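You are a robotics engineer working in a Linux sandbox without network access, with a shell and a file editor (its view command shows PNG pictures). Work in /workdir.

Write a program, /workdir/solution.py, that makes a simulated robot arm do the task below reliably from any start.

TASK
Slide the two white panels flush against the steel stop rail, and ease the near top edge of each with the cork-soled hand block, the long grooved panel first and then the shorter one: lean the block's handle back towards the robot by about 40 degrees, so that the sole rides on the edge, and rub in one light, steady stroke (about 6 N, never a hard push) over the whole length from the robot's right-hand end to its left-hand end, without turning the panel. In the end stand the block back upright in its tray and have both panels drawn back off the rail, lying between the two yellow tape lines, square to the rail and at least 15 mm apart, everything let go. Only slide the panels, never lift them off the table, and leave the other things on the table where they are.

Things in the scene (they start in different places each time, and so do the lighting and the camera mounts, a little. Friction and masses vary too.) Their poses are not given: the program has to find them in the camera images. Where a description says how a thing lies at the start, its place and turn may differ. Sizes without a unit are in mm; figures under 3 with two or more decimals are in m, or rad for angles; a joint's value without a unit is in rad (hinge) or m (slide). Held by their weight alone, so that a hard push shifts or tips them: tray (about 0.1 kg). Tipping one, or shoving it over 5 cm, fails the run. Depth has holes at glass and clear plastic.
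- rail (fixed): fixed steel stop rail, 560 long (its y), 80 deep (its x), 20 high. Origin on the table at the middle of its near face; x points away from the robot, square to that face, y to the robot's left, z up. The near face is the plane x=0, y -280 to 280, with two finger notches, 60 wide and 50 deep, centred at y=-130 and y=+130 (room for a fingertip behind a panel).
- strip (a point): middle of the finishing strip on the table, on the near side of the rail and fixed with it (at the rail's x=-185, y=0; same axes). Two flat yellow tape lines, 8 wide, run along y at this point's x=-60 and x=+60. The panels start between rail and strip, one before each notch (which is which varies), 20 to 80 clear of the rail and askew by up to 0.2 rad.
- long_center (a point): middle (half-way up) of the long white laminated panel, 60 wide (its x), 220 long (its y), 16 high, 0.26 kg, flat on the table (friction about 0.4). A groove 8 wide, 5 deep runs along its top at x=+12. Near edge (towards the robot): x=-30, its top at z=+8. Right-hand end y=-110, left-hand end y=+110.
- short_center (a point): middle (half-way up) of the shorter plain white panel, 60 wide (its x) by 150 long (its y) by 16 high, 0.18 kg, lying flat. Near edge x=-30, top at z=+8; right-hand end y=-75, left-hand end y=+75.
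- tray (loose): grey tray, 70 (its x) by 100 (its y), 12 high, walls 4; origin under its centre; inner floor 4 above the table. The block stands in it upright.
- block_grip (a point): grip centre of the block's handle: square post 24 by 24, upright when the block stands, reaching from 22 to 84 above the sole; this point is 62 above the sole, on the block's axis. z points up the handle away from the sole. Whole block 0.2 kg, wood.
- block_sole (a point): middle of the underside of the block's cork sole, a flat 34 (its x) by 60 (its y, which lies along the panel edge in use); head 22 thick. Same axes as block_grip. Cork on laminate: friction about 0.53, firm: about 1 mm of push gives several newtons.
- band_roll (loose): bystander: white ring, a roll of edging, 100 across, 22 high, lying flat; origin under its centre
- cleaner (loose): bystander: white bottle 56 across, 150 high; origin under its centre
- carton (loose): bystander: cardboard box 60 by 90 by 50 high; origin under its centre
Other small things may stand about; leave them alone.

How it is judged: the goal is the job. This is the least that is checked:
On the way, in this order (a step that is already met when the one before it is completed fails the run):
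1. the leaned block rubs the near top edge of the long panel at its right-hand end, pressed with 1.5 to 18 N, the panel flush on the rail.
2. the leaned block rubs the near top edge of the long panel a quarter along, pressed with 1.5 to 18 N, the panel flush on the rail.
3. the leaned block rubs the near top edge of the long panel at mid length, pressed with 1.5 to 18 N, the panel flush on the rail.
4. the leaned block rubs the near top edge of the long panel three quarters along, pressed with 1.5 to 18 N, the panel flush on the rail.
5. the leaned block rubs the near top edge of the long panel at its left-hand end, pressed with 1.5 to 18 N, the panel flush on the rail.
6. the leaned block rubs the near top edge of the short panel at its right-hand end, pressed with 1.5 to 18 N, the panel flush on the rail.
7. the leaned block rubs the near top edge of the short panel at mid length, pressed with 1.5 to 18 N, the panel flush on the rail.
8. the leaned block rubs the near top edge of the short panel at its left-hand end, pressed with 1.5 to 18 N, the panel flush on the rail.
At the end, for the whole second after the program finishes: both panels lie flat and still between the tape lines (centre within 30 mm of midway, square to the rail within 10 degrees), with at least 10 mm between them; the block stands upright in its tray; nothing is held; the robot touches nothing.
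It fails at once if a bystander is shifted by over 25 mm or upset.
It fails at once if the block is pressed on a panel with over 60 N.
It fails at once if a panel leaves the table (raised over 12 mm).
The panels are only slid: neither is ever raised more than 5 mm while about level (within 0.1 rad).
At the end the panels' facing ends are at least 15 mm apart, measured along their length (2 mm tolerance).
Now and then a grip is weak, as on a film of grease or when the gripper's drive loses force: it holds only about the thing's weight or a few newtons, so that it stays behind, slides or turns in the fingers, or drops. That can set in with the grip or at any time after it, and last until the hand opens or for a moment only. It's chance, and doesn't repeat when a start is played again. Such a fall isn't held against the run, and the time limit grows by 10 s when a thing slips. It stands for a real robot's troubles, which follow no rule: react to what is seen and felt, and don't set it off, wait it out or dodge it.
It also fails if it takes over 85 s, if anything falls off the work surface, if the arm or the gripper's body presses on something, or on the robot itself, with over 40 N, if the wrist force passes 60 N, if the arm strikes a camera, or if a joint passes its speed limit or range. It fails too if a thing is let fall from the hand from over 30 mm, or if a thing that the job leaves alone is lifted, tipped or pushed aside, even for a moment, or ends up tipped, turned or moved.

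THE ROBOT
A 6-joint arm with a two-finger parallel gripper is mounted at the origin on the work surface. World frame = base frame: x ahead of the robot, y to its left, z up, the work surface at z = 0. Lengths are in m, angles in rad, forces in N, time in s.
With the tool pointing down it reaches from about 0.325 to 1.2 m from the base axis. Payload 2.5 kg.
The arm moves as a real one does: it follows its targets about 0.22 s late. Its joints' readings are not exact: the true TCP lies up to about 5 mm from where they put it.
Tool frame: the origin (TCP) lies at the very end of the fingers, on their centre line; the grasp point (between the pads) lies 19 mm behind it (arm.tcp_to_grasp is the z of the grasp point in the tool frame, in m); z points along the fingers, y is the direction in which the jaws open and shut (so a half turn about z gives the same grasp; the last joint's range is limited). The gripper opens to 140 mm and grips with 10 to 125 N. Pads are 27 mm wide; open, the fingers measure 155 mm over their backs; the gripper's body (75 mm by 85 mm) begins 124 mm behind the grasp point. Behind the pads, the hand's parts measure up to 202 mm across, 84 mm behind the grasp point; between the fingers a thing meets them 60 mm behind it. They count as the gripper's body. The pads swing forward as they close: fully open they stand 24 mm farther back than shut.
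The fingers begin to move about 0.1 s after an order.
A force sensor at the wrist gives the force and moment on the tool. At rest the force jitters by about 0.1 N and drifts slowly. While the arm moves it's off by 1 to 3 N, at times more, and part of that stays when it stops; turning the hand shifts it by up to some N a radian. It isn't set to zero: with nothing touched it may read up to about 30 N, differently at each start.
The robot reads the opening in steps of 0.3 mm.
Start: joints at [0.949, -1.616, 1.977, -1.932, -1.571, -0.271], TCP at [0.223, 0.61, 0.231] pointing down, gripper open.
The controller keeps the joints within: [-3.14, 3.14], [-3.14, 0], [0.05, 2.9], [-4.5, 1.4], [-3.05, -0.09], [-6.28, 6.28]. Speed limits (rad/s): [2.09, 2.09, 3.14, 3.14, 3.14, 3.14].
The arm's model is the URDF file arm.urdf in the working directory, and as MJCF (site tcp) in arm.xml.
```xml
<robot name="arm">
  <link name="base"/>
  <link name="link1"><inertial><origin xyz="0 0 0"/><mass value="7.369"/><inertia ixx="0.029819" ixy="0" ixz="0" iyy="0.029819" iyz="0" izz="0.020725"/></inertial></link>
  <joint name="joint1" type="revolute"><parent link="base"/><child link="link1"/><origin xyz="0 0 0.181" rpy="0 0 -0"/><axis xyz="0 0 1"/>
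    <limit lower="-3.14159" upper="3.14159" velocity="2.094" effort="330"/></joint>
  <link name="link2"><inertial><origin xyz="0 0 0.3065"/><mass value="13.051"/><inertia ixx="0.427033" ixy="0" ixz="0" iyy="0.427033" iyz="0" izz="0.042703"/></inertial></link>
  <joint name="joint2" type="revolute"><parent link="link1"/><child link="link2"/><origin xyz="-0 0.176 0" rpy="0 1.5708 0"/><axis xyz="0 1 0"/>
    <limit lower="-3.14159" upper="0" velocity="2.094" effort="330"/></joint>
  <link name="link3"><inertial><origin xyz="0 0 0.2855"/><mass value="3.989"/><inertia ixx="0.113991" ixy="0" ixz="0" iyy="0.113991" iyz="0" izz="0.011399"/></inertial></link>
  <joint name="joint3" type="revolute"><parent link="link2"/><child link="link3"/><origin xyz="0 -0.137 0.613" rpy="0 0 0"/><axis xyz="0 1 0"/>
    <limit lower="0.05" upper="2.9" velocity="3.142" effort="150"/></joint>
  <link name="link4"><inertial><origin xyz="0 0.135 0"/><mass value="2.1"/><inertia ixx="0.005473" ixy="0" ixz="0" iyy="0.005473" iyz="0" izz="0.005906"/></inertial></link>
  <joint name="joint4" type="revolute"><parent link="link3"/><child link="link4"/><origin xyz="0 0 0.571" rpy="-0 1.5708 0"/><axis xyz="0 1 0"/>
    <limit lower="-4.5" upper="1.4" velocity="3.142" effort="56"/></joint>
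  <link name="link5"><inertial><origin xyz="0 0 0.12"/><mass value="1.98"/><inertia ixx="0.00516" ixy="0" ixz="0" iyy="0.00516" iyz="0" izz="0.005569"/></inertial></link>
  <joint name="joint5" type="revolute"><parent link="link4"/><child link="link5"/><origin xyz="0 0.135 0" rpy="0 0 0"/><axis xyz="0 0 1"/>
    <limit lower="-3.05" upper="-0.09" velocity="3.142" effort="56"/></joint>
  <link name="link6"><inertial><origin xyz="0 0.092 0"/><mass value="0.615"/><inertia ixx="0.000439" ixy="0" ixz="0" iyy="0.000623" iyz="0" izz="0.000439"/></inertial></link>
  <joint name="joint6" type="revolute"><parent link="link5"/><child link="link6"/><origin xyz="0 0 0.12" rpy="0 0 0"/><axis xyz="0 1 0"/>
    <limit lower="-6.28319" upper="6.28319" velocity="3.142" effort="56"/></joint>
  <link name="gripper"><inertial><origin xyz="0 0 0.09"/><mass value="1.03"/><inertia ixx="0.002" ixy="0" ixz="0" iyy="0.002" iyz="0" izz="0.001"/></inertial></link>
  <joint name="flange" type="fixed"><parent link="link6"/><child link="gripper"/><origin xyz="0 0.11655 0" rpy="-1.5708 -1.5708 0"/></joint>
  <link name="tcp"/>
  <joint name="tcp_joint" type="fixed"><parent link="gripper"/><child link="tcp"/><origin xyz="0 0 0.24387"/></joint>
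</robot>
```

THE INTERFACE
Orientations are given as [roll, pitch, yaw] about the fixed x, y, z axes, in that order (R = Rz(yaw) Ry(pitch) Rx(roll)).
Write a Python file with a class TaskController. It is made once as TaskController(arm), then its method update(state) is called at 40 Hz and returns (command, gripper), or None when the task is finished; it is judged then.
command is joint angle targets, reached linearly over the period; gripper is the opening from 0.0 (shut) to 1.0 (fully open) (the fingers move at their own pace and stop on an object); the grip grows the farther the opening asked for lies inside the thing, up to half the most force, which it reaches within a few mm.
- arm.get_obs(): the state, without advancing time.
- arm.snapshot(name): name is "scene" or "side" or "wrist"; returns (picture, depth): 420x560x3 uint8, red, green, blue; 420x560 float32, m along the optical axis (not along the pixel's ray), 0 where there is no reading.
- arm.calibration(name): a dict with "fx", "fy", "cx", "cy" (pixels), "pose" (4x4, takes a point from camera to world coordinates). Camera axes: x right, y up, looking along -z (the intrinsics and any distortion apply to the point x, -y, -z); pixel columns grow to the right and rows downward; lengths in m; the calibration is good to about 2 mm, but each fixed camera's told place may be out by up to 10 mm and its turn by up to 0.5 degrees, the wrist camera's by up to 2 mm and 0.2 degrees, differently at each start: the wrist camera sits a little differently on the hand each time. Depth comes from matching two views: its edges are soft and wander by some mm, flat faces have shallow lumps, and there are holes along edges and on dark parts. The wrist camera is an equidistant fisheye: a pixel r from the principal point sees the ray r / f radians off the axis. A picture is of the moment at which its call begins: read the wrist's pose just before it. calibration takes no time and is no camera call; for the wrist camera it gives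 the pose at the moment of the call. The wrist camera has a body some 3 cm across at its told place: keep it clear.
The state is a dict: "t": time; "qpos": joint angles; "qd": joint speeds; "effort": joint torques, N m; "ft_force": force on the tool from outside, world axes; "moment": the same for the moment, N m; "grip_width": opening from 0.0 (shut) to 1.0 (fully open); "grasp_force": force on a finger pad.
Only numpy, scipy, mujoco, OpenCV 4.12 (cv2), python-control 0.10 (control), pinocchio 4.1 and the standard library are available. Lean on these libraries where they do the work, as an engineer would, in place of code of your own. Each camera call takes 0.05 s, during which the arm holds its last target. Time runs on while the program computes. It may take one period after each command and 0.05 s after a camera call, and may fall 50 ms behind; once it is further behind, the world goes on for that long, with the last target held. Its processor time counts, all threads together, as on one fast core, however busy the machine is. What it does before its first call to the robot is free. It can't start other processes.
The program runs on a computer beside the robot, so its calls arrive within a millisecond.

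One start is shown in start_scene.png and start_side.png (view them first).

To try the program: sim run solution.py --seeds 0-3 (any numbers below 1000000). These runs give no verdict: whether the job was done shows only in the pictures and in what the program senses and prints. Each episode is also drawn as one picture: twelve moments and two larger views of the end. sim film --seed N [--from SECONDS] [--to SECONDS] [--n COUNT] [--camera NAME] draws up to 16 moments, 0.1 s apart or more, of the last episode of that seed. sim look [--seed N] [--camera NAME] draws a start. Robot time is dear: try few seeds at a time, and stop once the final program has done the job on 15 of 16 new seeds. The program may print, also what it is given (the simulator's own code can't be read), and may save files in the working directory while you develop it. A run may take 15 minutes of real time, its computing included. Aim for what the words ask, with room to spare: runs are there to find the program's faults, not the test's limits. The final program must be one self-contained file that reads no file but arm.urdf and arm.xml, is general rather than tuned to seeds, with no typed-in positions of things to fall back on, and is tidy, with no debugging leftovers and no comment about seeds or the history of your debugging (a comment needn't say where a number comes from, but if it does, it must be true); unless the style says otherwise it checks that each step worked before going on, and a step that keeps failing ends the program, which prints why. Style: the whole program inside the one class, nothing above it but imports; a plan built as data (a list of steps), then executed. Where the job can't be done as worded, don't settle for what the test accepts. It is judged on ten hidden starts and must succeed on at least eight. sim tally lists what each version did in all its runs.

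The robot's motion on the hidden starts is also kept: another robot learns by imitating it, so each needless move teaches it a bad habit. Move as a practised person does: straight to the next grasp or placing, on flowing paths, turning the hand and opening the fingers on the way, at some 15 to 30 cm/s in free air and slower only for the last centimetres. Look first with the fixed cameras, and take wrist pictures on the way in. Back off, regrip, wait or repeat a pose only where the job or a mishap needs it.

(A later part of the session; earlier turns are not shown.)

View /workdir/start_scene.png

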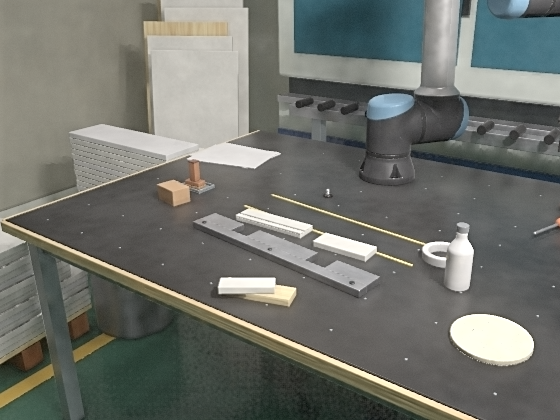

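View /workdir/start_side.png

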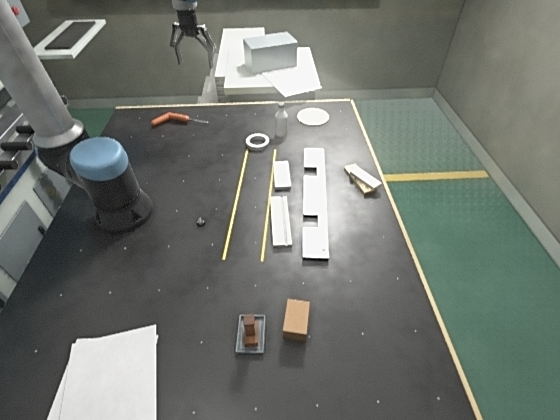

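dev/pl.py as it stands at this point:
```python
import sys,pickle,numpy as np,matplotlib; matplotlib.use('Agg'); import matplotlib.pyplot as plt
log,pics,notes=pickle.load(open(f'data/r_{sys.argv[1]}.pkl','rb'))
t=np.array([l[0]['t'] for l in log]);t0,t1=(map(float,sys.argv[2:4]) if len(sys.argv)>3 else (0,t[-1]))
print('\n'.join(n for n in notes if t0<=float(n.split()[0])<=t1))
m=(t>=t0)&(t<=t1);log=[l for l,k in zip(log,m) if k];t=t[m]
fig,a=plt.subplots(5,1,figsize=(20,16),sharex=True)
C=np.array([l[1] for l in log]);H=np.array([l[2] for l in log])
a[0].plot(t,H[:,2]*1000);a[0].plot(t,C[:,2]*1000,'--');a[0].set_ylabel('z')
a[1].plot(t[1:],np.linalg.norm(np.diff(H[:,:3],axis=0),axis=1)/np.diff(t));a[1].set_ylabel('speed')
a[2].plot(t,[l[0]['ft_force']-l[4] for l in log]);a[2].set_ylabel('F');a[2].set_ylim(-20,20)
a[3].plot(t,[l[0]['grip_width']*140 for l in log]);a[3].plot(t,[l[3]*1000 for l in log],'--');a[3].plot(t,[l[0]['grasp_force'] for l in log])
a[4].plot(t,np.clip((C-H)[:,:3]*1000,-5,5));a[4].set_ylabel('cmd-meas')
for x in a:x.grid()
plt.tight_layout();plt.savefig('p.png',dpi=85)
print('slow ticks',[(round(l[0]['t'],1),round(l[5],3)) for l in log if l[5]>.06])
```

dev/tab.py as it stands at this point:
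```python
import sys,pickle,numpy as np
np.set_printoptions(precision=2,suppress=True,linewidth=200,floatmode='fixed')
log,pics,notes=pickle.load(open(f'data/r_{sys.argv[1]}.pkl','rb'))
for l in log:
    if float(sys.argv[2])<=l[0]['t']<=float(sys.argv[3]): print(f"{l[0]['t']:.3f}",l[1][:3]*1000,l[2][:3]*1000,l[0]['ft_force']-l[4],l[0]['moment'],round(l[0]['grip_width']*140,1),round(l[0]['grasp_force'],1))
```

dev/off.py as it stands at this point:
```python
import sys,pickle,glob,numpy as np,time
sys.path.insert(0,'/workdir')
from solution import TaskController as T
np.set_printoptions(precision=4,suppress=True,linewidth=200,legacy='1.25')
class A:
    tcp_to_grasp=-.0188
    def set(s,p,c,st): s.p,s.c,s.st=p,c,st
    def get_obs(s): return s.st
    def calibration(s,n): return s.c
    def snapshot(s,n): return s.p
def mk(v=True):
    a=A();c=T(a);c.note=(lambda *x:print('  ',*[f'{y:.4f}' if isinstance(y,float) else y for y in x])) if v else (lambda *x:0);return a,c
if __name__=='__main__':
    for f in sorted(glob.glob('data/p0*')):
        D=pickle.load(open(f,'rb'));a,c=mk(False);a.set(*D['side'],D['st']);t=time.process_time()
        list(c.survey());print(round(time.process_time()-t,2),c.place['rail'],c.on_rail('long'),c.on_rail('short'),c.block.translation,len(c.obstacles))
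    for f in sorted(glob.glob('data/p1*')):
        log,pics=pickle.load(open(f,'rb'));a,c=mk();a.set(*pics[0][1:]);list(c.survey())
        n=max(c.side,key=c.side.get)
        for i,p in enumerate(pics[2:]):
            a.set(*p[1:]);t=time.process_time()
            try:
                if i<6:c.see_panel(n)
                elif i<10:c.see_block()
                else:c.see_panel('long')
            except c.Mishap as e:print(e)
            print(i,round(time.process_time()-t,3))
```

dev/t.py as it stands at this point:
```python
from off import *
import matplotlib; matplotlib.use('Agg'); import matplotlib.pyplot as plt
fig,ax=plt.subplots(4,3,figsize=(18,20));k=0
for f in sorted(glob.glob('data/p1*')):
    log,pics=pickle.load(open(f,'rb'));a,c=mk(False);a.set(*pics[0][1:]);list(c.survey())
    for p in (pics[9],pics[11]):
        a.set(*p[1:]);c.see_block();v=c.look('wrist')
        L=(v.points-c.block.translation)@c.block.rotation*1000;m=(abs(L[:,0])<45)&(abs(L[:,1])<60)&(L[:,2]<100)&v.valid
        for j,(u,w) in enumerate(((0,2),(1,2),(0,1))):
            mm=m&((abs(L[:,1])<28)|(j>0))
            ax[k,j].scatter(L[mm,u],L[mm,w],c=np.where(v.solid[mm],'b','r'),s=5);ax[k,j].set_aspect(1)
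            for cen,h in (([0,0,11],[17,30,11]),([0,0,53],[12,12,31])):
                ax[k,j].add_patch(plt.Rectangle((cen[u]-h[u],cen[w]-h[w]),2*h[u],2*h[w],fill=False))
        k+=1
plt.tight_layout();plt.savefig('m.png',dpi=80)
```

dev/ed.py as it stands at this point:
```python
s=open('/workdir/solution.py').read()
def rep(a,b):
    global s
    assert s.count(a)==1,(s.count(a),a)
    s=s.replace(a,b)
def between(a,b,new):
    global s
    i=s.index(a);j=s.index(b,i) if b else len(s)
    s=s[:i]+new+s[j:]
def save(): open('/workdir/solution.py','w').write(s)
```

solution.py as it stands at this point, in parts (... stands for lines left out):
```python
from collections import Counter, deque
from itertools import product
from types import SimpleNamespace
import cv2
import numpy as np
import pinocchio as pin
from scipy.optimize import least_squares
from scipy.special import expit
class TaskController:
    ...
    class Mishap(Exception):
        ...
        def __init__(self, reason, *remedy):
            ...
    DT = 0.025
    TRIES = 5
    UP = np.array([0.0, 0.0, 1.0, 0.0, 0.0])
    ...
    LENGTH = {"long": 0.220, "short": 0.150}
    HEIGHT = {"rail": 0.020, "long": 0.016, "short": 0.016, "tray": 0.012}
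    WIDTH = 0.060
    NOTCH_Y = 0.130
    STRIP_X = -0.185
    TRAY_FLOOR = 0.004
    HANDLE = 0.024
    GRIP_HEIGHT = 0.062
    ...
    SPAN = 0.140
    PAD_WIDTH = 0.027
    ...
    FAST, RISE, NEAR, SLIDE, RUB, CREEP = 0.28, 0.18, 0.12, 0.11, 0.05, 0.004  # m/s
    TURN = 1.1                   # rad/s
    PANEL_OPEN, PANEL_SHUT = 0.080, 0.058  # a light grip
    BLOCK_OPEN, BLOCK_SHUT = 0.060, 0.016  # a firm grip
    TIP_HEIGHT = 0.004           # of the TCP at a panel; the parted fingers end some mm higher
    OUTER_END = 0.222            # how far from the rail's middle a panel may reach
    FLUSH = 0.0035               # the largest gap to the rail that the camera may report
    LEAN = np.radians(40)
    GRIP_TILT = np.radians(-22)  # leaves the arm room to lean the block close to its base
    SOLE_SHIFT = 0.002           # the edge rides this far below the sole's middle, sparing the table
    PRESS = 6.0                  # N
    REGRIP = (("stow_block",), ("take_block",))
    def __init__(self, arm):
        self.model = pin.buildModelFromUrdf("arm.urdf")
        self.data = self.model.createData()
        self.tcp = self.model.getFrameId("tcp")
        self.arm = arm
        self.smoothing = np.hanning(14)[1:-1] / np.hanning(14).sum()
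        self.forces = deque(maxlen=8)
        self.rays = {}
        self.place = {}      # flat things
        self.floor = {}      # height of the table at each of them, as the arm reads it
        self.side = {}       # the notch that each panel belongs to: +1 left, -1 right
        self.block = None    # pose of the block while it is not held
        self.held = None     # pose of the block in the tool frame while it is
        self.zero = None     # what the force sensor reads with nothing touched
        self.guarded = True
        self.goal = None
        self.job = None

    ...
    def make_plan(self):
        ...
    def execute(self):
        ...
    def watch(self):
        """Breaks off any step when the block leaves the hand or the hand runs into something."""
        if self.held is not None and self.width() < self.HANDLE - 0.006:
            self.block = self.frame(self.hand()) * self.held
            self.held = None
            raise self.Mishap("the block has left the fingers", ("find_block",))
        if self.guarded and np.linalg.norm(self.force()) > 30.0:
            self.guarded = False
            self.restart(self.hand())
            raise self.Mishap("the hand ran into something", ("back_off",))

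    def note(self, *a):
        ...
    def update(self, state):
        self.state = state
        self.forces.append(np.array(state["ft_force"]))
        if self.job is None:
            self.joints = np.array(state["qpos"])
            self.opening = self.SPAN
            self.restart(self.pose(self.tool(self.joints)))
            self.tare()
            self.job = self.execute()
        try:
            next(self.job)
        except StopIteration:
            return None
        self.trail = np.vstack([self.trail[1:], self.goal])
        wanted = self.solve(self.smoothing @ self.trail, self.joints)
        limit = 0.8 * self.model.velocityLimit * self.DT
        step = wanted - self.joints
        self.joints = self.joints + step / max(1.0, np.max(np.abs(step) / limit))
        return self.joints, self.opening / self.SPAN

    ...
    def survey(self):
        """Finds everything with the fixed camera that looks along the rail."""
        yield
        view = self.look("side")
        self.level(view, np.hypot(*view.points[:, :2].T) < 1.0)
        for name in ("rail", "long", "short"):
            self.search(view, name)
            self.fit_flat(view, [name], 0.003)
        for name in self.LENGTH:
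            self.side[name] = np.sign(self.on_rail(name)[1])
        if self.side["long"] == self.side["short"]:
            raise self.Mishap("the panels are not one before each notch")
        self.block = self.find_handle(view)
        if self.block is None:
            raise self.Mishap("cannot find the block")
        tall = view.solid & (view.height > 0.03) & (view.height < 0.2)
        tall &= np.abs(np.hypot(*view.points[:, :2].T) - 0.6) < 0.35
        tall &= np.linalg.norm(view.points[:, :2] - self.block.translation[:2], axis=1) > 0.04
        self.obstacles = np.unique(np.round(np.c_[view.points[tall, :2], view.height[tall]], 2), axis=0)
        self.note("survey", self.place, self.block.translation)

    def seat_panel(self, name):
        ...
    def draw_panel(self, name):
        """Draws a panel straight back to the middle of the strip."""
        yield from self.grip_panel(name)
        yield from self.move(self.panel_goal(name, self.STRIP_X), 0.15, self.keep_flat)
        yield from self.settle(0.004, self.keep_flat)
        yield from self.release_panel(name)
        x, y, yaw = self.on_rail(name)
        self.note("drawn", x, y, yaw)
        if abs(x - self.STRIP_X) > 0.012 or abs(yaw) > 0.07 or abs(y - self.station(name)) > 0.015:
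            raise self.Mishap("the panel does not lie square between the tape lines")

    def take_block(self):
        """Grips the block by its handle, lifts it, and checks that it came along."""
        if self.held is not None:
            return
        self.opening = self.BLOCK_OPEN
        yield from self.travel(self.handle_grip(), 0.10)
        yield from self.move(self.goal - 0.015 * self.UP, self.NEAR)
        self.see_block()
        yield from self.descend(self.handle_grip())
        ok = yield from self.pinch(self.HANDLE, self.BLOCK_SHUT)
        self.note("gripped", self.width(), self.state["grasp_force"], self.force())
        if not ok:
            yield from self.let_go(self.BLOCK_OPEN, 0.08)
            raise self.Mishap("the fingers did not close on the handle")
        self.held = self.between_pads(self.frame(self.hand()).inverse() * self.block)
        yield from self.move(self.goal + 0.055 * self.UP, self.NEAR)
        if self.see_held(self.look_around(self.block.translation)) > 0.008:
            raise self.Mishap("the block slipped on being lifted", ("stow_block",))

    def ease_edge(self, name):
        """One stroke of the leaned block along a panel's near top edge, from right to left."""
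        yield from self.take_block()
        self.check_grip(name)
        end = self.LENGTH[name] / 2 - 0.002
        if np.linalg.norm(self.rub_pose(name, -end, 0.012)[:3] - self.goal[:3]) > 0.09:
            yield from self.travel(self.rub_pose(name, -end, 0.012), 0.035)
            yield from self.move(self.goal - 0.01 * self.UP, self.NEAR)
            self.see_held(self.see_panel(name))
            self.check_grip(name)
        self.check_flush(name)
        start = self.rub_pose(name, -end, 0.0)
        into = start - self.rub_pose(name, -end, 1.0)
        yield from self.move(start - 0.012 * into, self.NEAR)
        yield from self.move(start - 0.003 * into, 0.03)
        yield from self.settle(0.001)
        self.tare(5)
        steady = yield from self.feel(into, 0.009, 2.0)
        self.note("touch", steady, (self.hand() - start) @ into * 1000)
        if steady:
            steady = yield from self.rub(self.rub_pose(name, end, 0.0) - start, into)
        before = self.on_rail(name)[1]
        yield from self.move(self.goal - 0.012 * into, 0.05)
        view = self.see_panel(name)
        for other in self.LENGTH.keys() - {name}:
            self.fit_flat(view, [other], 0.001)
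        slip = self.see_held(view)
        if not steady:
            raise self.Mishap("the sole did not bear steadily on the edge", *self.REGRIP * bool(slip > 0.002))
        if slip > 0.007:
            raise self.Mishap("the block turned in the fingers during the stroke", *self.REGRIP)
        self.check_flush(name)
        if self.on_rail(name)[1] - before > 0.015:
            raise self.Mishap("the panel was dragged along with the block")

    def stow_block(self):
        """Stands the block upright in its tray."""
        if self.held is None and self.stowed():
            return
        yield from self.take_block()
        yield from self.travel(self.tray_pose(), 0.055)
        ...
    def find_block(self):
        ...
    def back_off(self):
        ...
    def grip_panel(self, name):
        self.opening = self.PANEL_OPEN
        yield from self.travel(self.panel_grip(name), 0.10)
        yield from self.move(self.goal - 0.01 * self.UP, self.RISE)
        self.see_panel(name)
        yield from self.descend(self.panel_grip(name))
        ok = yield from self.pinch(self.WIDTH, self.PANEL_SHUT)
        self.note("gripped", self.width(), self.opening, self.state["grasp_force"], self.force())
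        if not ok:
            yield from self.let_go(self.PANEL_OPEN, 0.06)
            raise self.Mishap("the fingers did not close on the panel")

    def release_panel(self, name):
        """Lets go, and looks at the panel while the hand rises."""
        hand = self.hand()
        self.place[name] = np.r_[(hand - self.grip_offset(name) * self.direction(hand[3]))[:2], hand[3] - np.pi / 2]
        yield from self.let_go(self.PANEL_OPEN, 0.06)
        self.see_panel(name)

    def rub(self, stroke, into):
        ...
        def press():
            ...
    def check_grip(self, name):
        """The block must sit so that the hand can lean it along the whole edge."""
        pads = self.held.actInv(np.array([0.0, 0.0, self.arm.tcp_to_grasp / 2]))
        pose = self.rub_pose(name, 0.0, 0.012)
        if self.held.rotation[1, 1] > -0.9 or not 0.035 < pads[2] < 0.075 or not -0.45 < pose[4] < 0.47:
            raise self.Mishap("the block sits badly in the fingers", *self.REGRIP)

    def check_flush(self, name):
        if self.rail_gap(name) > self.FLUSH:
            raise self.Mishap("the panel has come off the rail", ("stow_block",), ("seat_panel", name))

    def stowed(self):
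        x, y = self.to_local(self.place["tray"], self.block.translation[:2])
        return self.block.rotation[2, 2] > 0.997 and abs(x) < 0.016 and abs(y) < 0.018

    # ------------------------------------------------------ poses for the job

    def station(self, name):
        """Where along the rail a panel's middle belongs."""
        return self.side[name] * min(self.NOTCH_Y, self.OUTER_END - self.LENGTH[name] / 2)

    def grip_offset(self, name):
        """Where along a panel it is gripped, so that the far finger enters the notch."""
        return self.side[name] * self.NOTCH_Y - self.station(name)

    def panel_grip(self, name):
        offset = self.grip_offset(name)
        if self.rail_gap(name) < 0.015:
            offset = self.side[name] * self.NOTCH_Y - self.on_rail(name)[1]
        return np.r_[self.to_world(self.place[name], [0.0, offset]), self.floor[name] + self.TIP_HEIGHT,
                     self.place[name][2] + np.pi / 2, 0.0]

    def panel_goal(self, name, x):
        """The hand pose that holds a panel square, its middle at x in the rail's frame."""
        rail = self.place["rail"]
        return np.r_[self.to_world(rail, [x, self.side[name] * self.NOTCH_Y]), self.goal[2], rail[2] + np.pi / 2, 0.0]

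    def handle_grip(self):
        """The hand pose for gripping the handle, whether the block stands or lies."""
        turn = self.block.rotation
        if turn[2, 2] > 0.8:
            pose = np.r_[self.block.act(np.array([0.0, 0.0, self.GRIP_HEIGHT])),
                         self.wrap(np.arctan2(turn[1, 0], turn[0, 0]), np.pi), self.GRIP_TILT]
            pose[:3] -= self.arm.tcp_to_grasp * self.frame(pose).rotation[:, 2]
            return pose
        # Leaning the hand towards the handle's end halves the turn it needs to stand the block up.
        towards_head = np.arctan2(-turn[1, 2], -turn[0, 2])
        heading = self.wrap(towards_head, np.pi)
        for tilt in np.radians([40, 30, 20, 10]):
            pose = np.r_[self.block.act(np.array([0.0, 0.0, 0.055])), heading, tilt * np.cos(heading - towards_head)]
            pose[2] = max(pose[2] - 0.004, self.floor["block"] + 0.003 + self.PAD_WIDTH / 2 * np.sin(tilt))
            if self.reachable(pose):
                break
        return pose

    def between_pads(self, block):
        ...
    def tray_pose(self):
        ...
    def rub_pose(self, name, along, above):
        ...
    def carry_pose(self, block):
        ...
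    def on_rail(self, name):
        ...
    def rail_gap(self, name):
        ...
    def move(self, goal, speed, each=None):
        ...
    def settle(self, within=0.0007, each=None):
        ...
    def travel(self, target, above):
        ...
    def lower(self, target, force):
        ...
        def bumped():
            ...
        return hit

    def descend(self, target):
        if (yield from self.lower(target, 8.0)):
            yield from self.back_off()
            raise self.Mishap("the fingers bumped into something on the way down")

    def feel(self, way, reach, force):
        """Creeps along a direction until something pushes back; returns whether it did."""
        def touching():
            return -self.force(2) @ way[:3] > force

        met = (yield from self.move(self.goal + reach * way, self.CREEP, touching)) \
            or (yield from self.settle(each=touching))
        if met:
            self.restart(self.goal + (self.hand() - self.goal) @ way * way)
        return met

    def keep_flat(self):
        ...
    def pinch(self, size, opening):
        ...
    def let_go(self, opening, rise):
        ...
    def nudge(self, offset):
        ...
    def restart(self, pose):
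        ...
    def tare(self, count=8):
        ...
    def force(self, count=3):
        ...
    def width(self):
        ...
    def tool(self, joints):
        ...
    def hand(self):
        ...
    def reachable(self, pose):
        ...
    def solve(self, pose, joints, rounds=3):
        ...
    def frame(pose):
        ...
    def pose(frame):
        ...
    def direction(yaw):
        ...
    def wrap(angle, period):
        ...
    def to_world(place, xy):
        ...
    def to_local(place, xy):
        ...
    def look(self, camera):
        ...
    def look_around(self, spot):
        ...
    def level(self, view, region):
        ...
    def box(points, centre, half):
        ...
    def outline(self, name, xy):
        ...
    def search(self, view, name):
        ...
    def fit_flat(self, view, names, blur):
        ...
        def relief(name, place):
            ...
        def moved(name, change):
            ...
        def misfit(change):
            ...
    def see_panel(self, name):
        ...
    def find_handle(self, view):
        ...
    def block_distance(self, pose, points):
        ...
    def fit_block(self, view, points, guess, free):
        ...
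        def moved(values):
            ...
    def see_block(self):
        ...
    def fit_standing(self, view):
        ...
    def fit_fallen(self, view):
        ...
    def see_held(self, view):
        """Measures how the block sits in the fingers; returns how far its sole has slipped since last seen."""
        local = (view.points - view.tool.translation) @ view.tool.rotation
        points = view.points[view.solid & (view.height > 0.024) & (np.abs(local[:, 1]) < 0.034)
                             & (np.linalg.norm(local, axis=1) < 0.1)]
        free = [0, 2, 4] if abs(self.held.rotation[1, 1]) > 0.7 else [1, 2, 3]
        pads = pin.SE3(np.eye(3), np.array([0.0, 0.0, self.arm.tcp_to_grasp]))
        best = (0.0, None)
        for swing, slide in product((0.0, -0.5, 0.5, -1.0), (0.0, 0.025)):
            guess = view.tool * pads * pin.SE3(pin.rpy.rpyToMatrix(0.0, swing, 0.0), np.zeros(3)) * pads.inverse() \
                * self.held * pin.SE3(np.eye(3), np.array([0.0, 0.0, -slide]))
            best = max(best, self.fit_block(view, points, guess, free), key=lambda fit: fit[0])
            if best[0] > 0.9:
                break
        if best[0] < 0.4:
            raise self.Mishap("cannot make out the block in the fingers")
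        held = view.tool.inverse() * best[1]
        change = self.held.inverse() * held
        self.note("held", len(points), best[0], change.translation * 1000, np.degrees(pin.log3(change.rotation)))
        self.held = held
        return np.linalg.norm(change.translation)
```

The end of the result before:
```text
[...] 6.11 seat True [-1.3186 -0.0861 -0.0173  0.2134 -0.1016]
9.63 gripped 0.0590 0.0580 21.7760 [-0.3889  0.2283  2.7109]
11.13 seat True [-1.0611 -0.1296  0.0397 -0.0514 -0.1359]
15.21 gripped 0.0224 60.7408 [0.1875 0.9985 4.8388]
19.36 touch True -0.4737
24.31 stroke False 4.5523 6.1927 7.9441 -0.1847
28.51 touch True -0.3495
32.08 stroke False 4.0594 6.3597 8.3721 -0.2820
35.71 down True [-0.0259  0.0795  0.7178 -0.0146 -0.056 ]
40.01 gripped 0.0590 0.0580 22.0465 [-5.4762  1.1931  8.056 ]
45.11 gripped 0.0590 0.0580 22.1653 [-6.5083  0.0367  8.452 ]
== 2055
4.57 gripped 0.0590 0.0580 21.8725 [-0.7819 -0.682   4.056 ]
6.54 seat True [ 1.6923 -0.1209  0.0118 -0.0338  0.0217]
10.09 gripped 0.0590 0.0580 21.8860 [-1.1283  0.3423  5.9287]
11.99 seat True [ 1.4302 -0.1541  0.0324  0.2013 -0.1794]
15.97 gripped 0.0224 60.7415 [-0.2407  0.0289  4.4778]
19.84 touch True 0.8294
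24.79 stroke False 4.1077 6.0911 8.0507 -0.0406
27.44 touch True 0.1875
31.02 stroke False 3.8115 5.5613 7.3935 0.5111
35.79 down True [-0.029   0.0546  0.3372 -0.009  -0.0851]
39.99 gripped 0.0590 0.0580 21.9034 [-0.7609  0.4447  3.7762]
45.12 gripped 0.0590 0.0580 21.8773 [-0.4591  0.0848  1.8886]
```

```bash
cd /workdir; python3 dev/pl.py 2749 17 32; python3 dev/tab.py 2749 26.7 27.4
```

View /workdir/p.png

View /workdir/pics/film_33_8.png

```text
17.46 see long 0.0055 0.0000 [0.658  0.0286 0.0157] [-0.031  -0.1109 -0.0002] -0.0041 [-0.0054  0.0037]
17.46 held 1312 1.0000 [-0.0633  0.      0.0327] [-0.      0.0399  0.    ]
19.91 touch True 0.3054
24.86 stroke False 4.1150 6.3171 7.9663 -0.3620
25.11 see long 0.0067 0.0011 [0.6577 0.028  0.0199] [-0.0317 -0.1117  0.0026] -0.0045 [-0.006   0.0014]
25.11 held 1285 1.0000 [0.0801 0.     0.0329] [-0.     0.033  0.   ]
25.11 step ('ease_edge', 'short')
27.01 touch True -1.8634
30.58 stroke False 3.9001 5.7134 7.4154 0.3505
30.83 see short 0.0000 0.0028 [0.6575 0.0261 0.0182] [-0.0313  0.1303  0.006 ] -0.0042 [-0.0051 -0.0011]
30.83 held 1209 1.0000 [-5.7795  0.     -1.6623] [-0.      3.2508 -0.    ]
30.83 step ('stow_block',)
slow ticks [(17.5, 0.063), (25.1, 0.077), (30.8, 0.069)]
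26.708 [562.43  83.02  44.08] [561.73  83.05  44.43] [0.07 0.12 0.44] [-0.01  0.99  0.01] 22.2 62.2
26.733 [562.49  83.02  44.00] [561.77  83.05  44.39] [-0.33 -0.09  0.25] [-0.02  0.98  0.00] 22.2 62.2
26.758 [562.55  83.02  43.93] [561.84  83.03  44.34] [-0.18  0.08  0.08] [-0.02  0.97  0.01] 22.2 62.2
26.783 [562.62  83.02  43.85] [561.87  83.04  44.28] [-0.03  0.36  0.26] [-0.02  0.98  0.00] 22.2 62.2
26.808 [562.68  83.02  43.77] [561.92  83.05  44.22] [-0.02  0.00  0.38] [-0.01  0.98 -0.00] 22.2 62.2
26.833 [562.75  83.02  43.70] [561.98  83.05  44.17] [-0.33  0.23  0.19] [-0.01  0.98 -0.00] 22.2 62.2
26.858 [562.81  83.03  43.62] [562.04  83.05  44.10] [-0.46 -0.12  0.23] [-0.01  0.97  0.00] 22.2 62.2
26.883 [562.88  83.03  43.54] [562.06  83.07  44.01] [-0.03 -0.03  0.40] [-0.03  0.99 -0.00] 22.2 62.2
26.908 [562.94  83.03  43.47] [562.16  83.05  43.97] [-0.10 -0.16  0.66] [-0.03  0.98 -0.01] 22.2 62.2
26.933 [563.00  83.03  43.39] [562.22  83.05  43.90] [-0.35 -0.14  0.53] [-0.01  1.03 -0.00] 22.2 62.2
26.958 [563.07  83.03  43.31] [562.28  83.05  43.83] [-0.52 -0.23  0.97] [-0.04  1.01 -0.00] 22.2 62.2
26.983 [563.13  83.03  43.24] [562.35  83.04  43.77] [-0.77 -0.41  1.45] [-0.03  1.10 -0.00] 22.2 62.3
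27.008 [562.75  83.02  43.69] [562.41  83.05  43.69] [-1.75  0.01  2.33] [-0.03  1.24  0.00] 22.2 62.5
27.033 [562.74  83.02  43.70] [562.46  83.05  43.62] [-2.43 -0.23  3.33] [-0.02  1.41  0.02] 22.2 62.7
27.058 [562.72  83.02  43.73] [562.53  83.04  43.56] [-3.27 -0.44  4.32] [-0.07  1.59  0.02] 22.2 62.8
27.083 [562.70  83.02  43.76] [562.58  83.05  43.49] [-4.26 -0.66  5.32] [-0.05  1.72  0.02] 22.2 63.0
27.108 [562.68  83.02  43.78] [562.61  83.04  43.48] [-4.23 -0.40  5.29] [-0.05  1.74  0.03] 22.2 63.0
27.133 [562.67  83.03  43.78] [562.61  83.05  43.48] [-4.40 -0.46  5.37] [-0.03  1.72  0.02] 22.2 63.0
27.158 [562.67  83.05  43.78] [562.63  83.05  43.50] [-4.23 -0.56  4.86] [-0.03  1.70  0.01] 22.2 62.9
27.183 [562.68  83.10  43.77] [562.60  83.06  43.49] [-3.70 -0.34  4.41] [-0.01  1.63  0.02] 22.2 62.9
27.208 [562.69  83.20  43.76] [562.59  83.05  43.51] [-3.49 -0.15  4.33] [-0.02  1.58  0.04] 22.2 62.9
27.233 [562.70  83.36  43.75] [562.59  83.06  43.54] [-3.28 -0.36  4.12] [-0.02  1.55  0.02] 22.2 62.9
27.258 [562.71  83.59  43.73] [562.57  83.05  43.56] [-3.13 -0.40  3.49] [-0.04  1.50  0.01] 22.2 62.9
27.283 [562.71  83.89  43.72] [562.55  83.07  43.57] [-3.04 -0.27  3.53] [-0.05  1.49  0.01] 22.2 62.9
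27.308 [562.71  84.25  43.71] [562.54  83.08  43.57] [-3.04 -0.54  3.45] [-0.10  1.47  0.01] 22.2 62.9
27.333 [562.71  84.66  43.70] [562.54  83.08  43.59] [-2.80 -0.76  3.27] [-0.19  1.44 -0.05] 22.2 62.8
27.358 [562.72  85.11  43.68] [562.52  83.14  43.58] [-2.68 -0.95  3.11] [-0.23  1.44 -0.07] 22.2 62.7
27.383 [562.71  85.56  43.68] [562.53  83.20  43.59] [-2.69 -1.28  3.59] [-0.47  1.46 -0.16] 22.2 62.7
```

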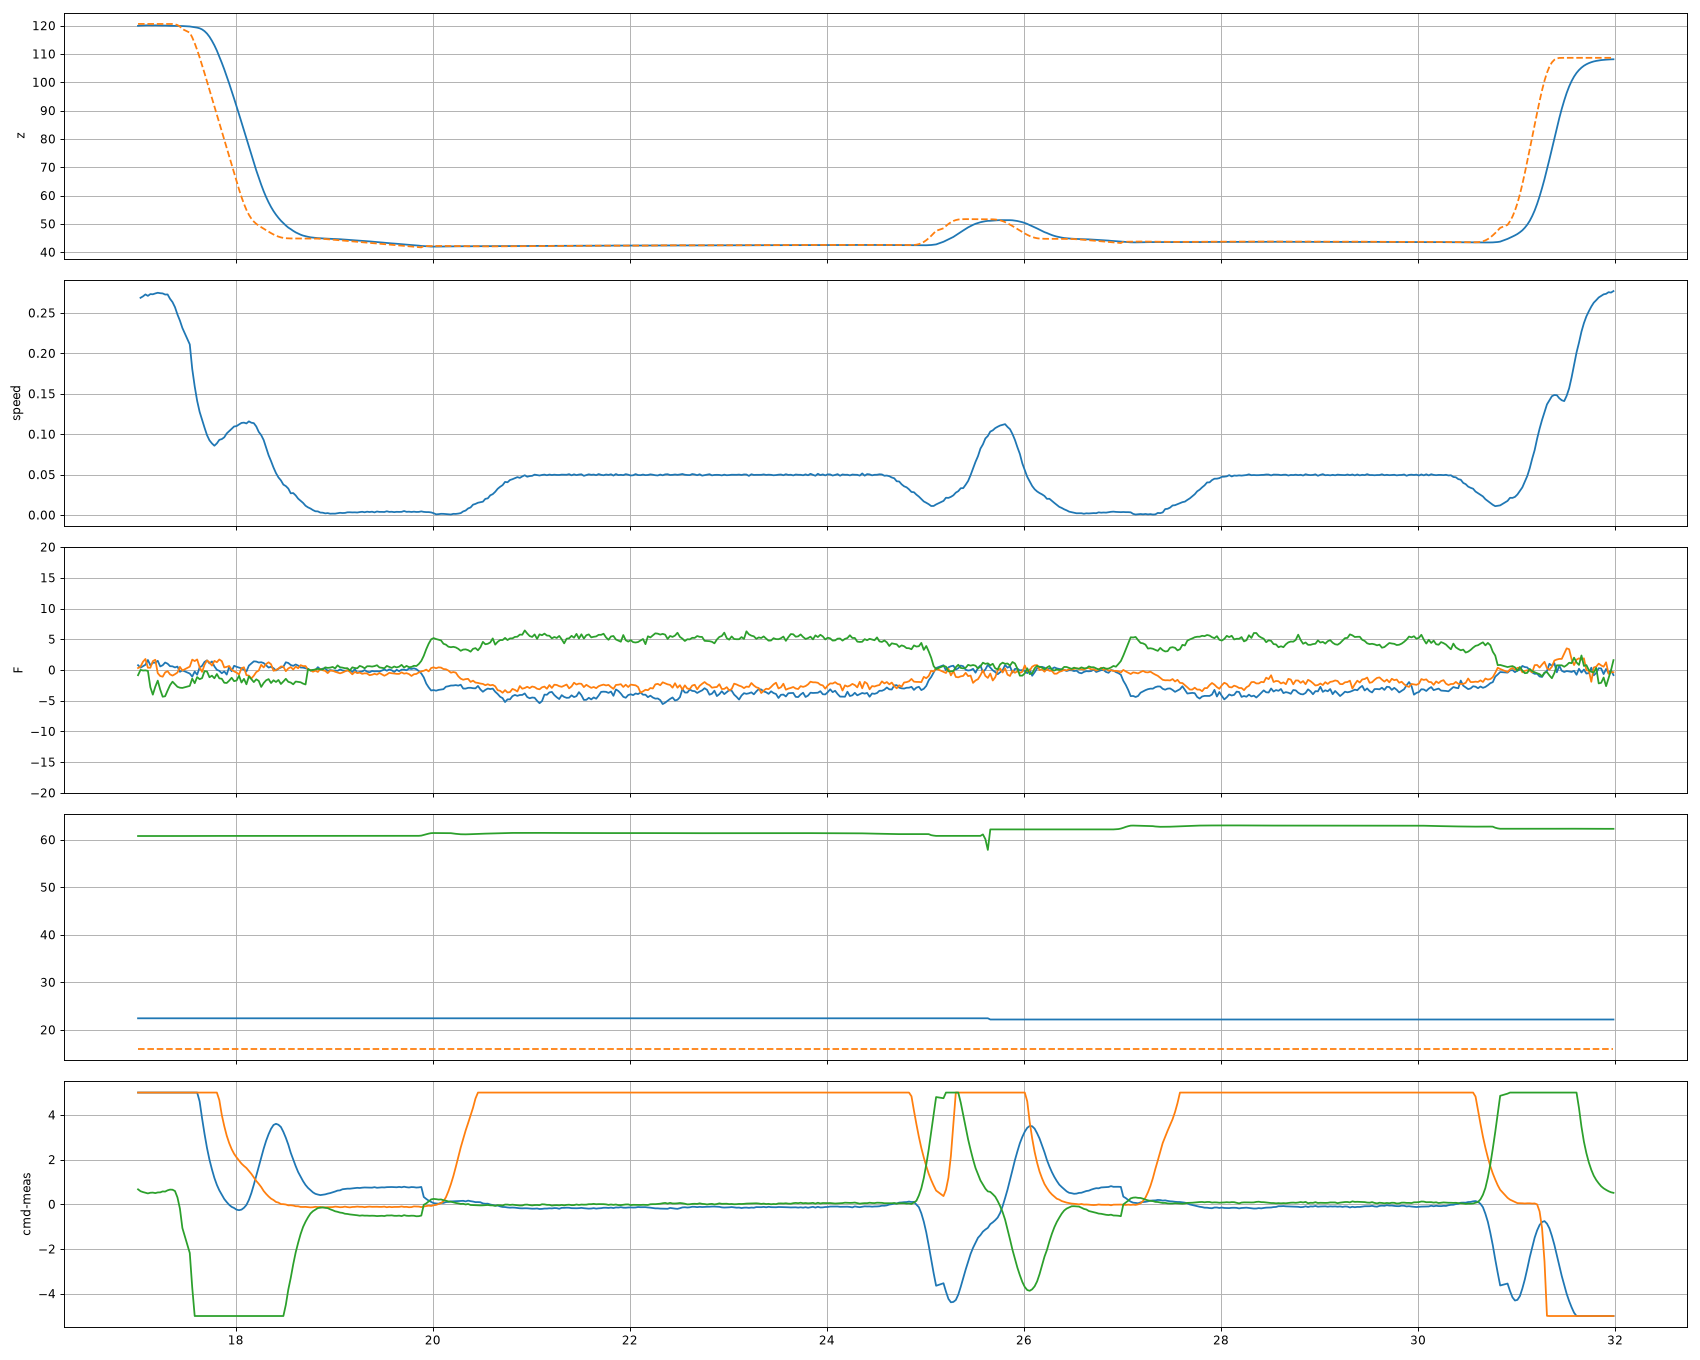

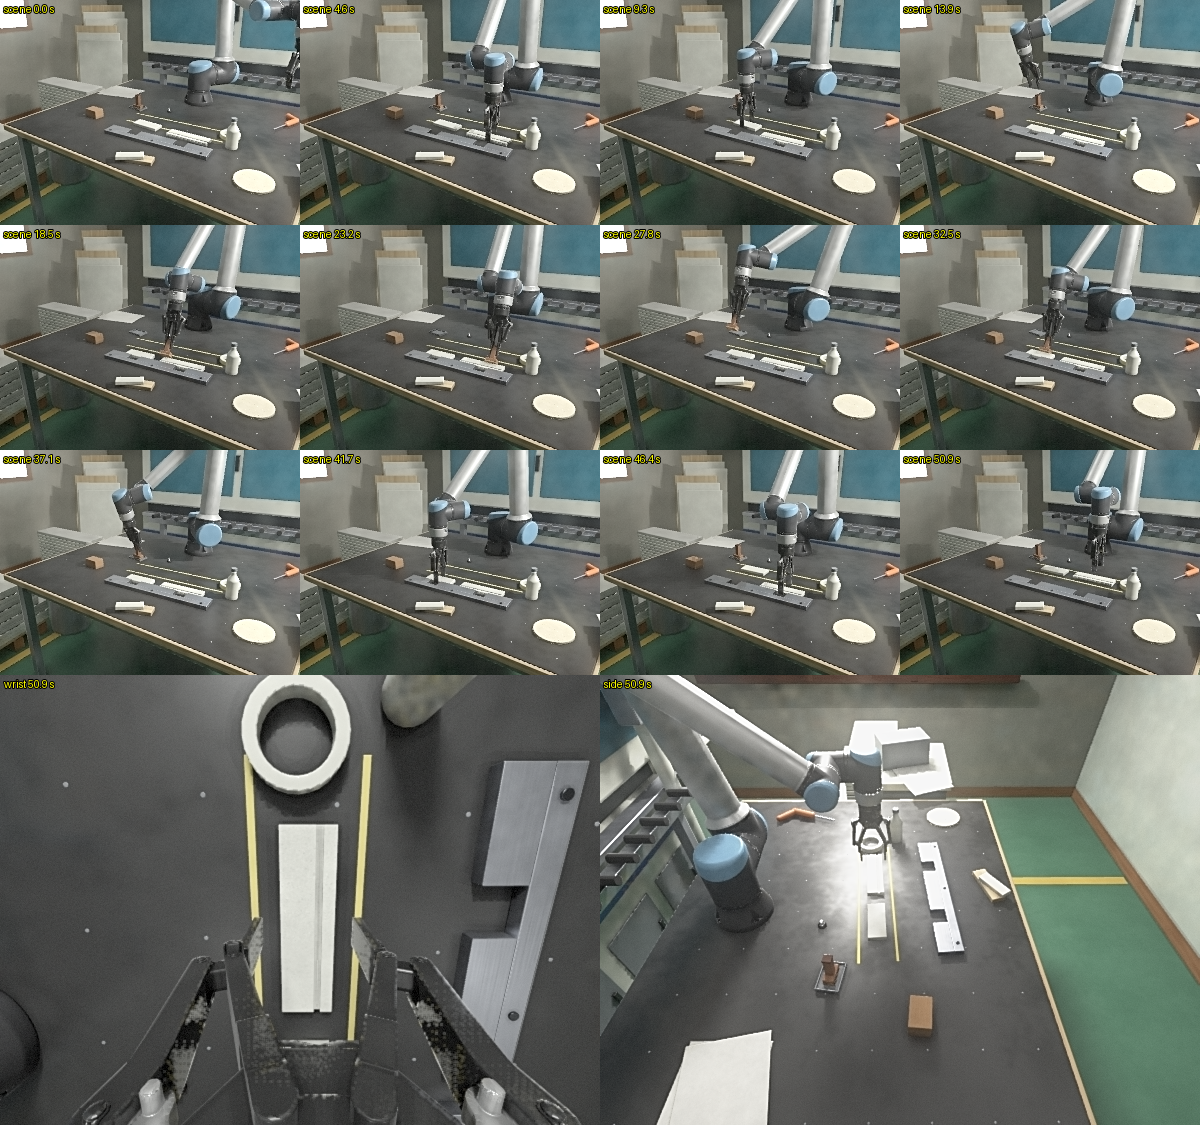

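```bash
cd /workdir; cat > dev/t.py <<'E'
from off import *
import matplotlib; matplotlib.use('Agg'); import matplotlib.pyplot as plt
fig,ax=plt.subplots(2,1,figsize=(18,16))
for f in sorted(glob.glob('data/p0*')):
    D=pickle.load(open(f,'rb'));a,c=mk(False);a.set(*D['side'],D['st']);list(c.survey())
    v=c.look('side');c.level(v,np.hypot(*v.points[:,:2].T)<1)
    m=v.solid&(v.height>.008)&(v.height<.2)
    for n in c.place: m&=c.outline(n,c.to_local(c.place[n],v.points[:,:2]))>.015
    L=c.to_local(c.place['rail'],v.points[m,:2]);h=v.height[m]
    ax[0].scatter(-L[:,1],L[:,0],c=h,s=3,vmin=0,vmax=.15,cmap='turbo')
    k=(L[:,0]>-.24)&(L[:,0]<0);print(L[k&(L[:,1]>0),1].min().round(3),L[k&(L[:,1]<0),1].max(initial=-1).round(3),L[k&(L[:,1]>0)&(h>.06),1].min().round(3))
ax[0].set_xlim(-.45,.45);ax[0].set_ylim(-.35,.1);ax[0].grid();ax[0].set_aspect(1)
log,pics,n=pickle.load(open('data/r_2749.pkl','rb'))
for i,col in ((7,'r'),(1,'b')):
    a.set(*pics[i][1:]);v=c.look('wrist');L=(v.points-v.tool.translation)@v.tool.rotation;m=(L[:,2]<0)&(np.linalg.norm(v.points-v.eye,axis=1)>.02)
    ax[1].scatter(L[m,1],-L[m,2],s=2,c=col)
ax[1].set_aspect(1);ax[1].grid();ax[1].set_xlim(-.15,.15)
plt.tight_layout();plt.savefig('m.png',dpi=80)
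E
python3 dev/t.py
```

View /workdir/m.png

```text
0.417 -0.282 0.418
0.447 -0.318 0.447
0.286 -0.465 0.301
0.319 -0.41 0.391
0.336 -0.395 0.369
0.409 -0.246 0.434
0.372 -0.334 0.419
0.208 -0.511 0.301
0.255 -0.443 0.309
0.428 -0.302 0.431
0.261 -0.393 0.28
0.216 -0.357 0.3
0.267 -0.378 0.319
0.33 -0.377 0.33
0.366 -0.388 0.415
0.218 -0.342 0.308
0.359 -0.29 0.384
0.343 -0.338 0.371
0.474 -0.269 0.475
0.286 -0.35 0.289
```

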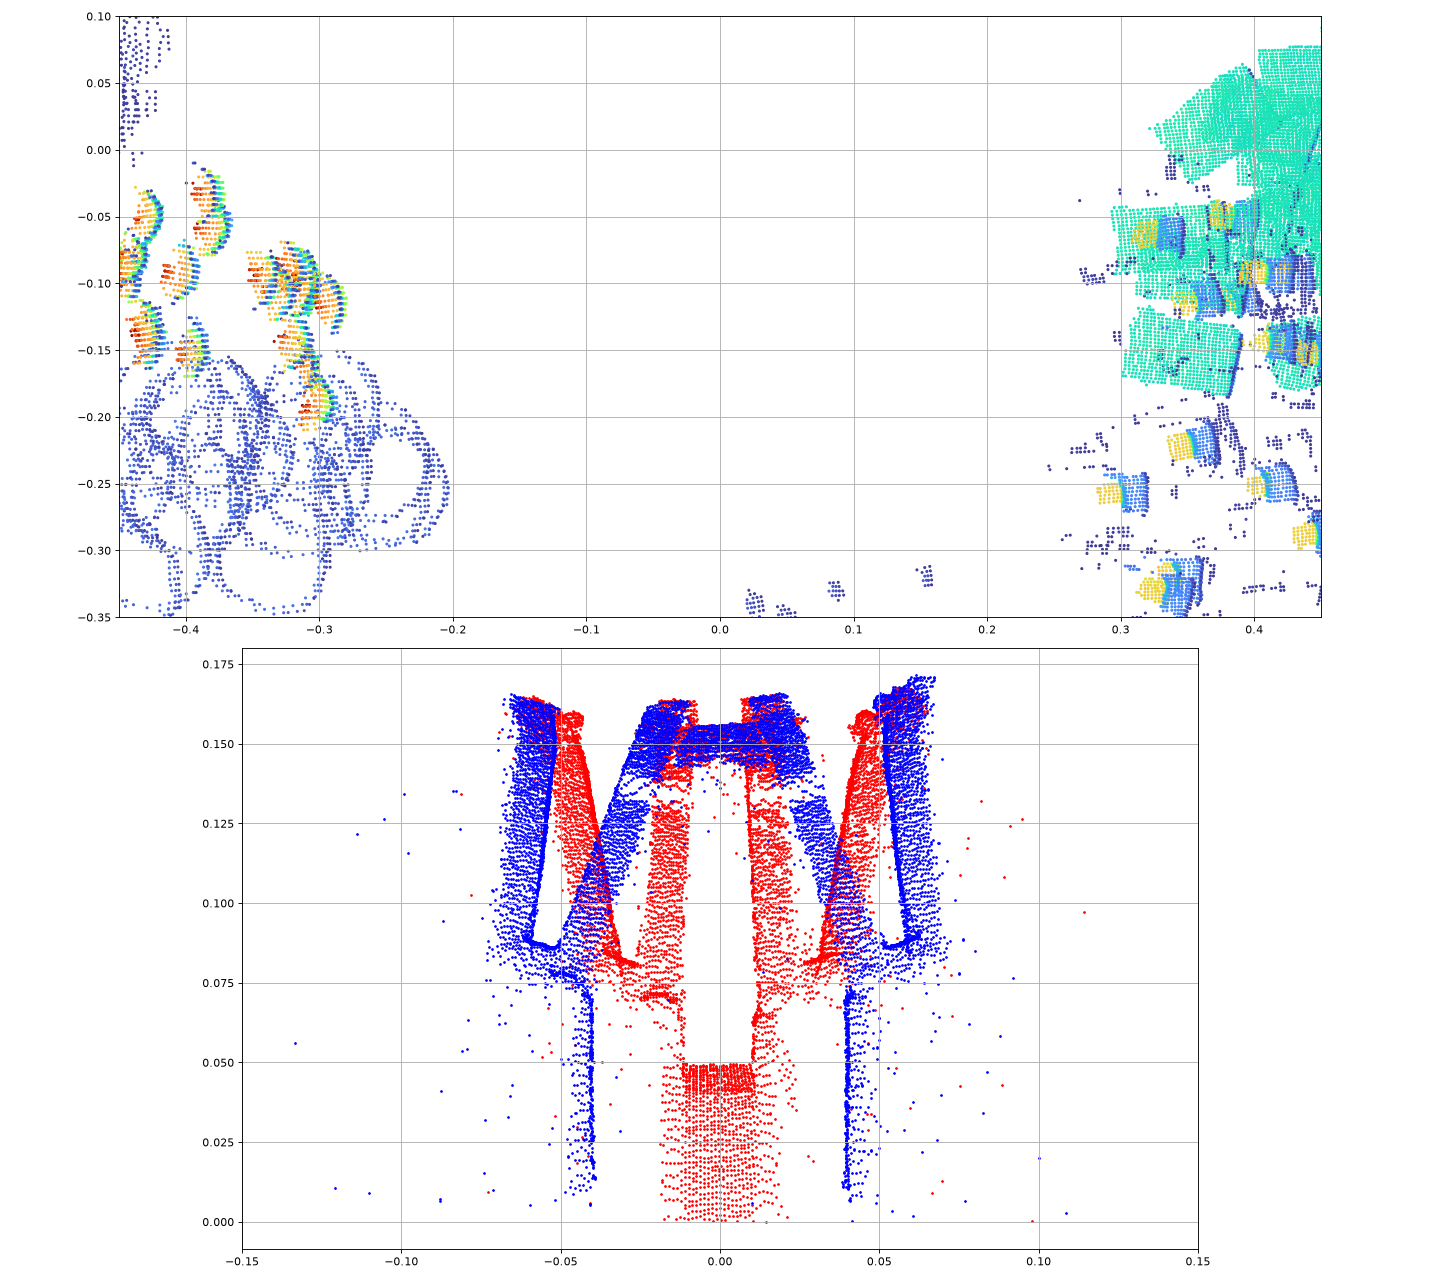

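```bash
cd /workdir/dev; python3 - <<'E'
from ed import *
rep('''        self.note("survey", self.place, self.block.translation)
''','''        self.lay_out(view)
        self.note("survey", self.place, self.block.translation, self.station)
''')
between("    def station(self","    def grip_offset",'''    def lay_out(self, view):
        """Chooses where along the rail each panel goes, keeping panels, block and hand clear of other things."""
        x, y = self.to_local(self.place["rail"], view.points[:, :2]).T
        clutter = view.solid & (view.height > 0.007) & (view.height < 0.2) & (x > self.STRIP_X - 0.045) & (x < 0.0)
        for name, place in self.place.items():
            clutter &= self.outline(name, self.to_local(place, view.points[:, :2])) > 0.02
        margin = np.select([view.height > 0.07, x > -0.11], [0.07, 0.045], 0.022)
        room, end = {}, {}
        for name, length in self.LENGTH.items():
            outward = self.side[name] * y
            limits = np.sort(np.r_[(outward - margin)[clutter & (outward > 0.16)], [0.25] * 3])
            usual = min(self.NOTCH_Y + length / 2, self.OUTER_END)
            room[name] = max(limits[2], usual - 0.03)
            end[name] = min(usual, room[name])

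        def lack(gap):
            return max(0.0, gap + sum(self.LENGTH.values()) - sum(end.values()))

        for name in end:
            end[name] = min(end[name] + lack(0.04), room[name])
        self.station = {n: self.side[n] * (end[n] + lack(0.025) / 2 - self.LENGTH[n] / 2) for n in end}

''')
import ed
ed.s=ed.s.replace("self.station(name)","self.station[name]")
rep("        self.block = None    #","        self.station = {}    # where along the rail each panel's middle belongs\n        self.block = None    #")
rep("abs(y - self.station[name]) > 0.015","abs(y - self.station[name]) > 0.005")
rep("> 0.005:\n            raise self.Mishap(\"the panel does not","> 0.01:\n            raise self.Mishap(\"the panel does not")
between("    def panel_grip","    def panel_goal",'''    def panel_grip(self, name):
        spot = [0.0, self.grip_offset(name)]
        if self.rail_gap(name) < 0.015:
            # Opposite the notch, and a little short, so that closing never drives the panel into the rail.
            spot = [-0.0015, self.side[name] * self.NOTCH_Y - self.on_rail(name)[1]]
        return np.r_[self.to_world(self.place[name], spot), self.floor[name] + self.TIP_HEIGHT,
                     self.place[name][2] + np.pi / 2, 0.0]

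''')
between("    def panel_goal","    def handle_grip",'''    def panel_goal(self, name, x):
        """The hand pose that holds the gripped panel square at its station, its middle at x in the rail's frame."""
        rail = self.place["rail"]
        y = self.station[name] + self.gripped_at
        if x > -0.05:
            y = np.clip(y, self.side[name] * self.NOTCH_Y - 0.008, self.side[name] * self.NOTCH_Y + 0.008)
        return np.r_[self.to_world(rail, [x, y]), self.goal[2], rail[2] + np.pi / 2, 0.0]

''')
rep('''        ok = yield from self.pinch(self.WIDTH''','''        self.gripped_at = self.to_local(self.place[name], self.goal[:2])[1]
        ok = yield from self.pinch(self.WIDTH''')
rep("hand - self.grip_offset(name) *","hand - self.gripped_at *")
rep("        self.zero = None ","        self.gripped_at = 0.0  # where along a panel it is gripped\n        self.zero = None ")
between("        self.check_flush(name)\n        start =","        self.note(\"touch\"",'''        self.check_flush(name)
        into = self.rub_pose(name, 0.0, 0.0) - self.rub_pose(name, 0.0, 1.0)
        yield from self.move(self.rub_pose(name, -end, 0.012), self.NEAR)
        steady = not (yield from self.approach(self.rub_pose(name, -end, 0.004), into))
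        if self.see_held(self.look_around(self.place[name])) > 0.0015 or not steady:
            yield from self.move(self.goal - 0.012 * into, 0.05)
            raise self.Mishap("the block shifted in the fingers on the way", *self.regrip_if_loose())
        self.tare(4)
        start = self.rub_pose(name, -end, 0.0)
        steady = yield from self.feel(into, 0.009, 2.0)
''')
rep("*self.REGRIP * bool(slip > 0.002))","*self.regrip_if_loose())")
rep('''stroke", *self.REGRIP)''','''stroke", *self.regrip_if_loose())''')
rep('''    def check_flush''','''    def regrip_if_loose(self):
        """One slip may have been a passing one; a grip that slips again, or feels weak, is taken afresh."""
        return self.REGRIP if self.slips > 1 or self.state["grasp_force"] < self.squeeze / 2 else ()

    def check_flush''')
rep('''        self.held = self.between_pads(''','''        self.slips = 0
        self.held = self.between_pads(''')
rep("self.squeeze / 2","25.0")
rep('''        self.held = held
        return np.linalg.norm(change.translation)''','''        self.held = held
        slip = np.linalg.norm(change.translation)
        self.slips += slip > 0.0015
        return slip''')
rep("        self.gripped_at = 0.0 ","        self.slips = 0       # how often it has been seen to slip in this grip\n        self.gripped_at = 0.0 ")
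rep('''    def feel(self''','''    def approach(self, target, way):
        """Slowly closes in on a pose just short of contact; returns whether something was met before it."""
        self.tare()

        def bumped():
            return -self.force() @ way[:3] > 5.0

        hit = (yield from self.move(target, 0.03, bumped)) or (yield from self.settle(0.0015, bumped))
        if hit:
            self.restart(self.hand())
        return hit

    def feel(self''')
rep('''        if self.held is not None and self.width() < self.HANDLE - 0.006:''','''        if self.held is not None and (self.width() < self.HANDLE - 0.006 or max(self.squeezes) < 0.2):''')
rep('''        self.forces.append(np.array(state["ft_force"]))
''','''        self.forces.append(np.array(state["ft_force"]))
        self.squeezes.append(state["grasp_force"])
''')
rep("        self.rays = {}\n","        self.squeezes = deque(maxlen=12)\n        self.rays = {}\n")
ed.save()
E
cd ..; cat > dev/inj.py <<'E'

_W=TaskController
class TaskController(_W):
    """MODE=(marker text, delay s, opening m, duration s or None = until the hand opens)"""
    t0=None; over=False
    def update(s,st):
        r=super().update(st)
        if r is None: return r
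        mark,delay,op,dur=MODE
        if s.t0 is None and any(mark in n for n in s.notes): s.t0=st['t']+delay
        if s.t0 is not None and st['t']>=s.t0 and not s.over:
            if (dur and st['t']>s.t0+dur) or s.opening>op+.005: s.over=True
            else: return r[0],max(r[1],op/.14)
        return r
E
cat > dev/fault.sh <<'E'
# name seed mode
cd /workdir; (cat solution.py dev/wrap.py; echo "MODE=$3"; cat dev/inj.py) > dev/f_$1.py; sim run dev/f_$1.py --seeds $2 > dev/f_$1.txt
E
sh dev/fault.sh a 11 "(\"'ease_edge', 'long'\",0.9,.03,.3)" &
sh dev/fault.sh b 12 "('touch',2.0,.0238,None)" &
sh dev/fault.sh c 13 "('stow_block',1.0,.03,.3)" &
sh dev/fault.sh d 14 "('gripped 0.022',0,.0239,None)" & wait; cat dev/f_[abcd].txt
```

```text
seed 11: ran (66.37 s, 0.52 s of it while the program computed)
  peaks (forces smoothed over 0.04 s; joint_speed as a share of its limit): {'wrist_N': 14.67, 'joint_speed': 0.51}
  printed:
    17.3 s, ease_edge long: the block has left the fingers
    21.4 s, ease_edge long: the block sits badly in the fingers
    Done after 65.0 s.
    LOG 4510
seed 11 drawn, picture: /workdir/pics/film_36_11.png
1 run
seed 12: ran (48.84 s, 0.27 s of it while the program computed)
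  peaks (forces smoothed over 0.04 s; joint_speed as a share of its limit): {'wrist_N': 12.71, 'joint_speed': 0.28}
  printed:
    Done after 47.5 s.
    LOG 2652
seed 12 drawn, picture: /workdir/pics/film_35_12.png
1 run
seed 13: ran (52.18 s, 0.43 s of it while the program computed)
  peaks (forces smoothed over 0.04 s; joint_speed as a share of its limit): {'wrist_N': 18.59, 'joint_speed': 0.45}
  printed:
    31.4 s, stow_block: the block has left the fingers
    Done after 50.8 s.
    LOG 1685
seed 13 drawn, picture: /workdir/pics/film_34_13.png
1 run
seed 14: ran (57.45 s, 0.55 s of it while the program computed)
  peaks (forces smoothed over 0.04 s; joint_speed as a share of its limit): {'wrist_N': 12.22, 'joint_speed': 0.33}
  printed:
    18.5 s, ease_edge long: the block shifted in the fingers on the way
    Done after 56.1 s.
    LOG 3744
seed 14 drawn, picture: /workdir/pics/film_37_14.png
1 run
```

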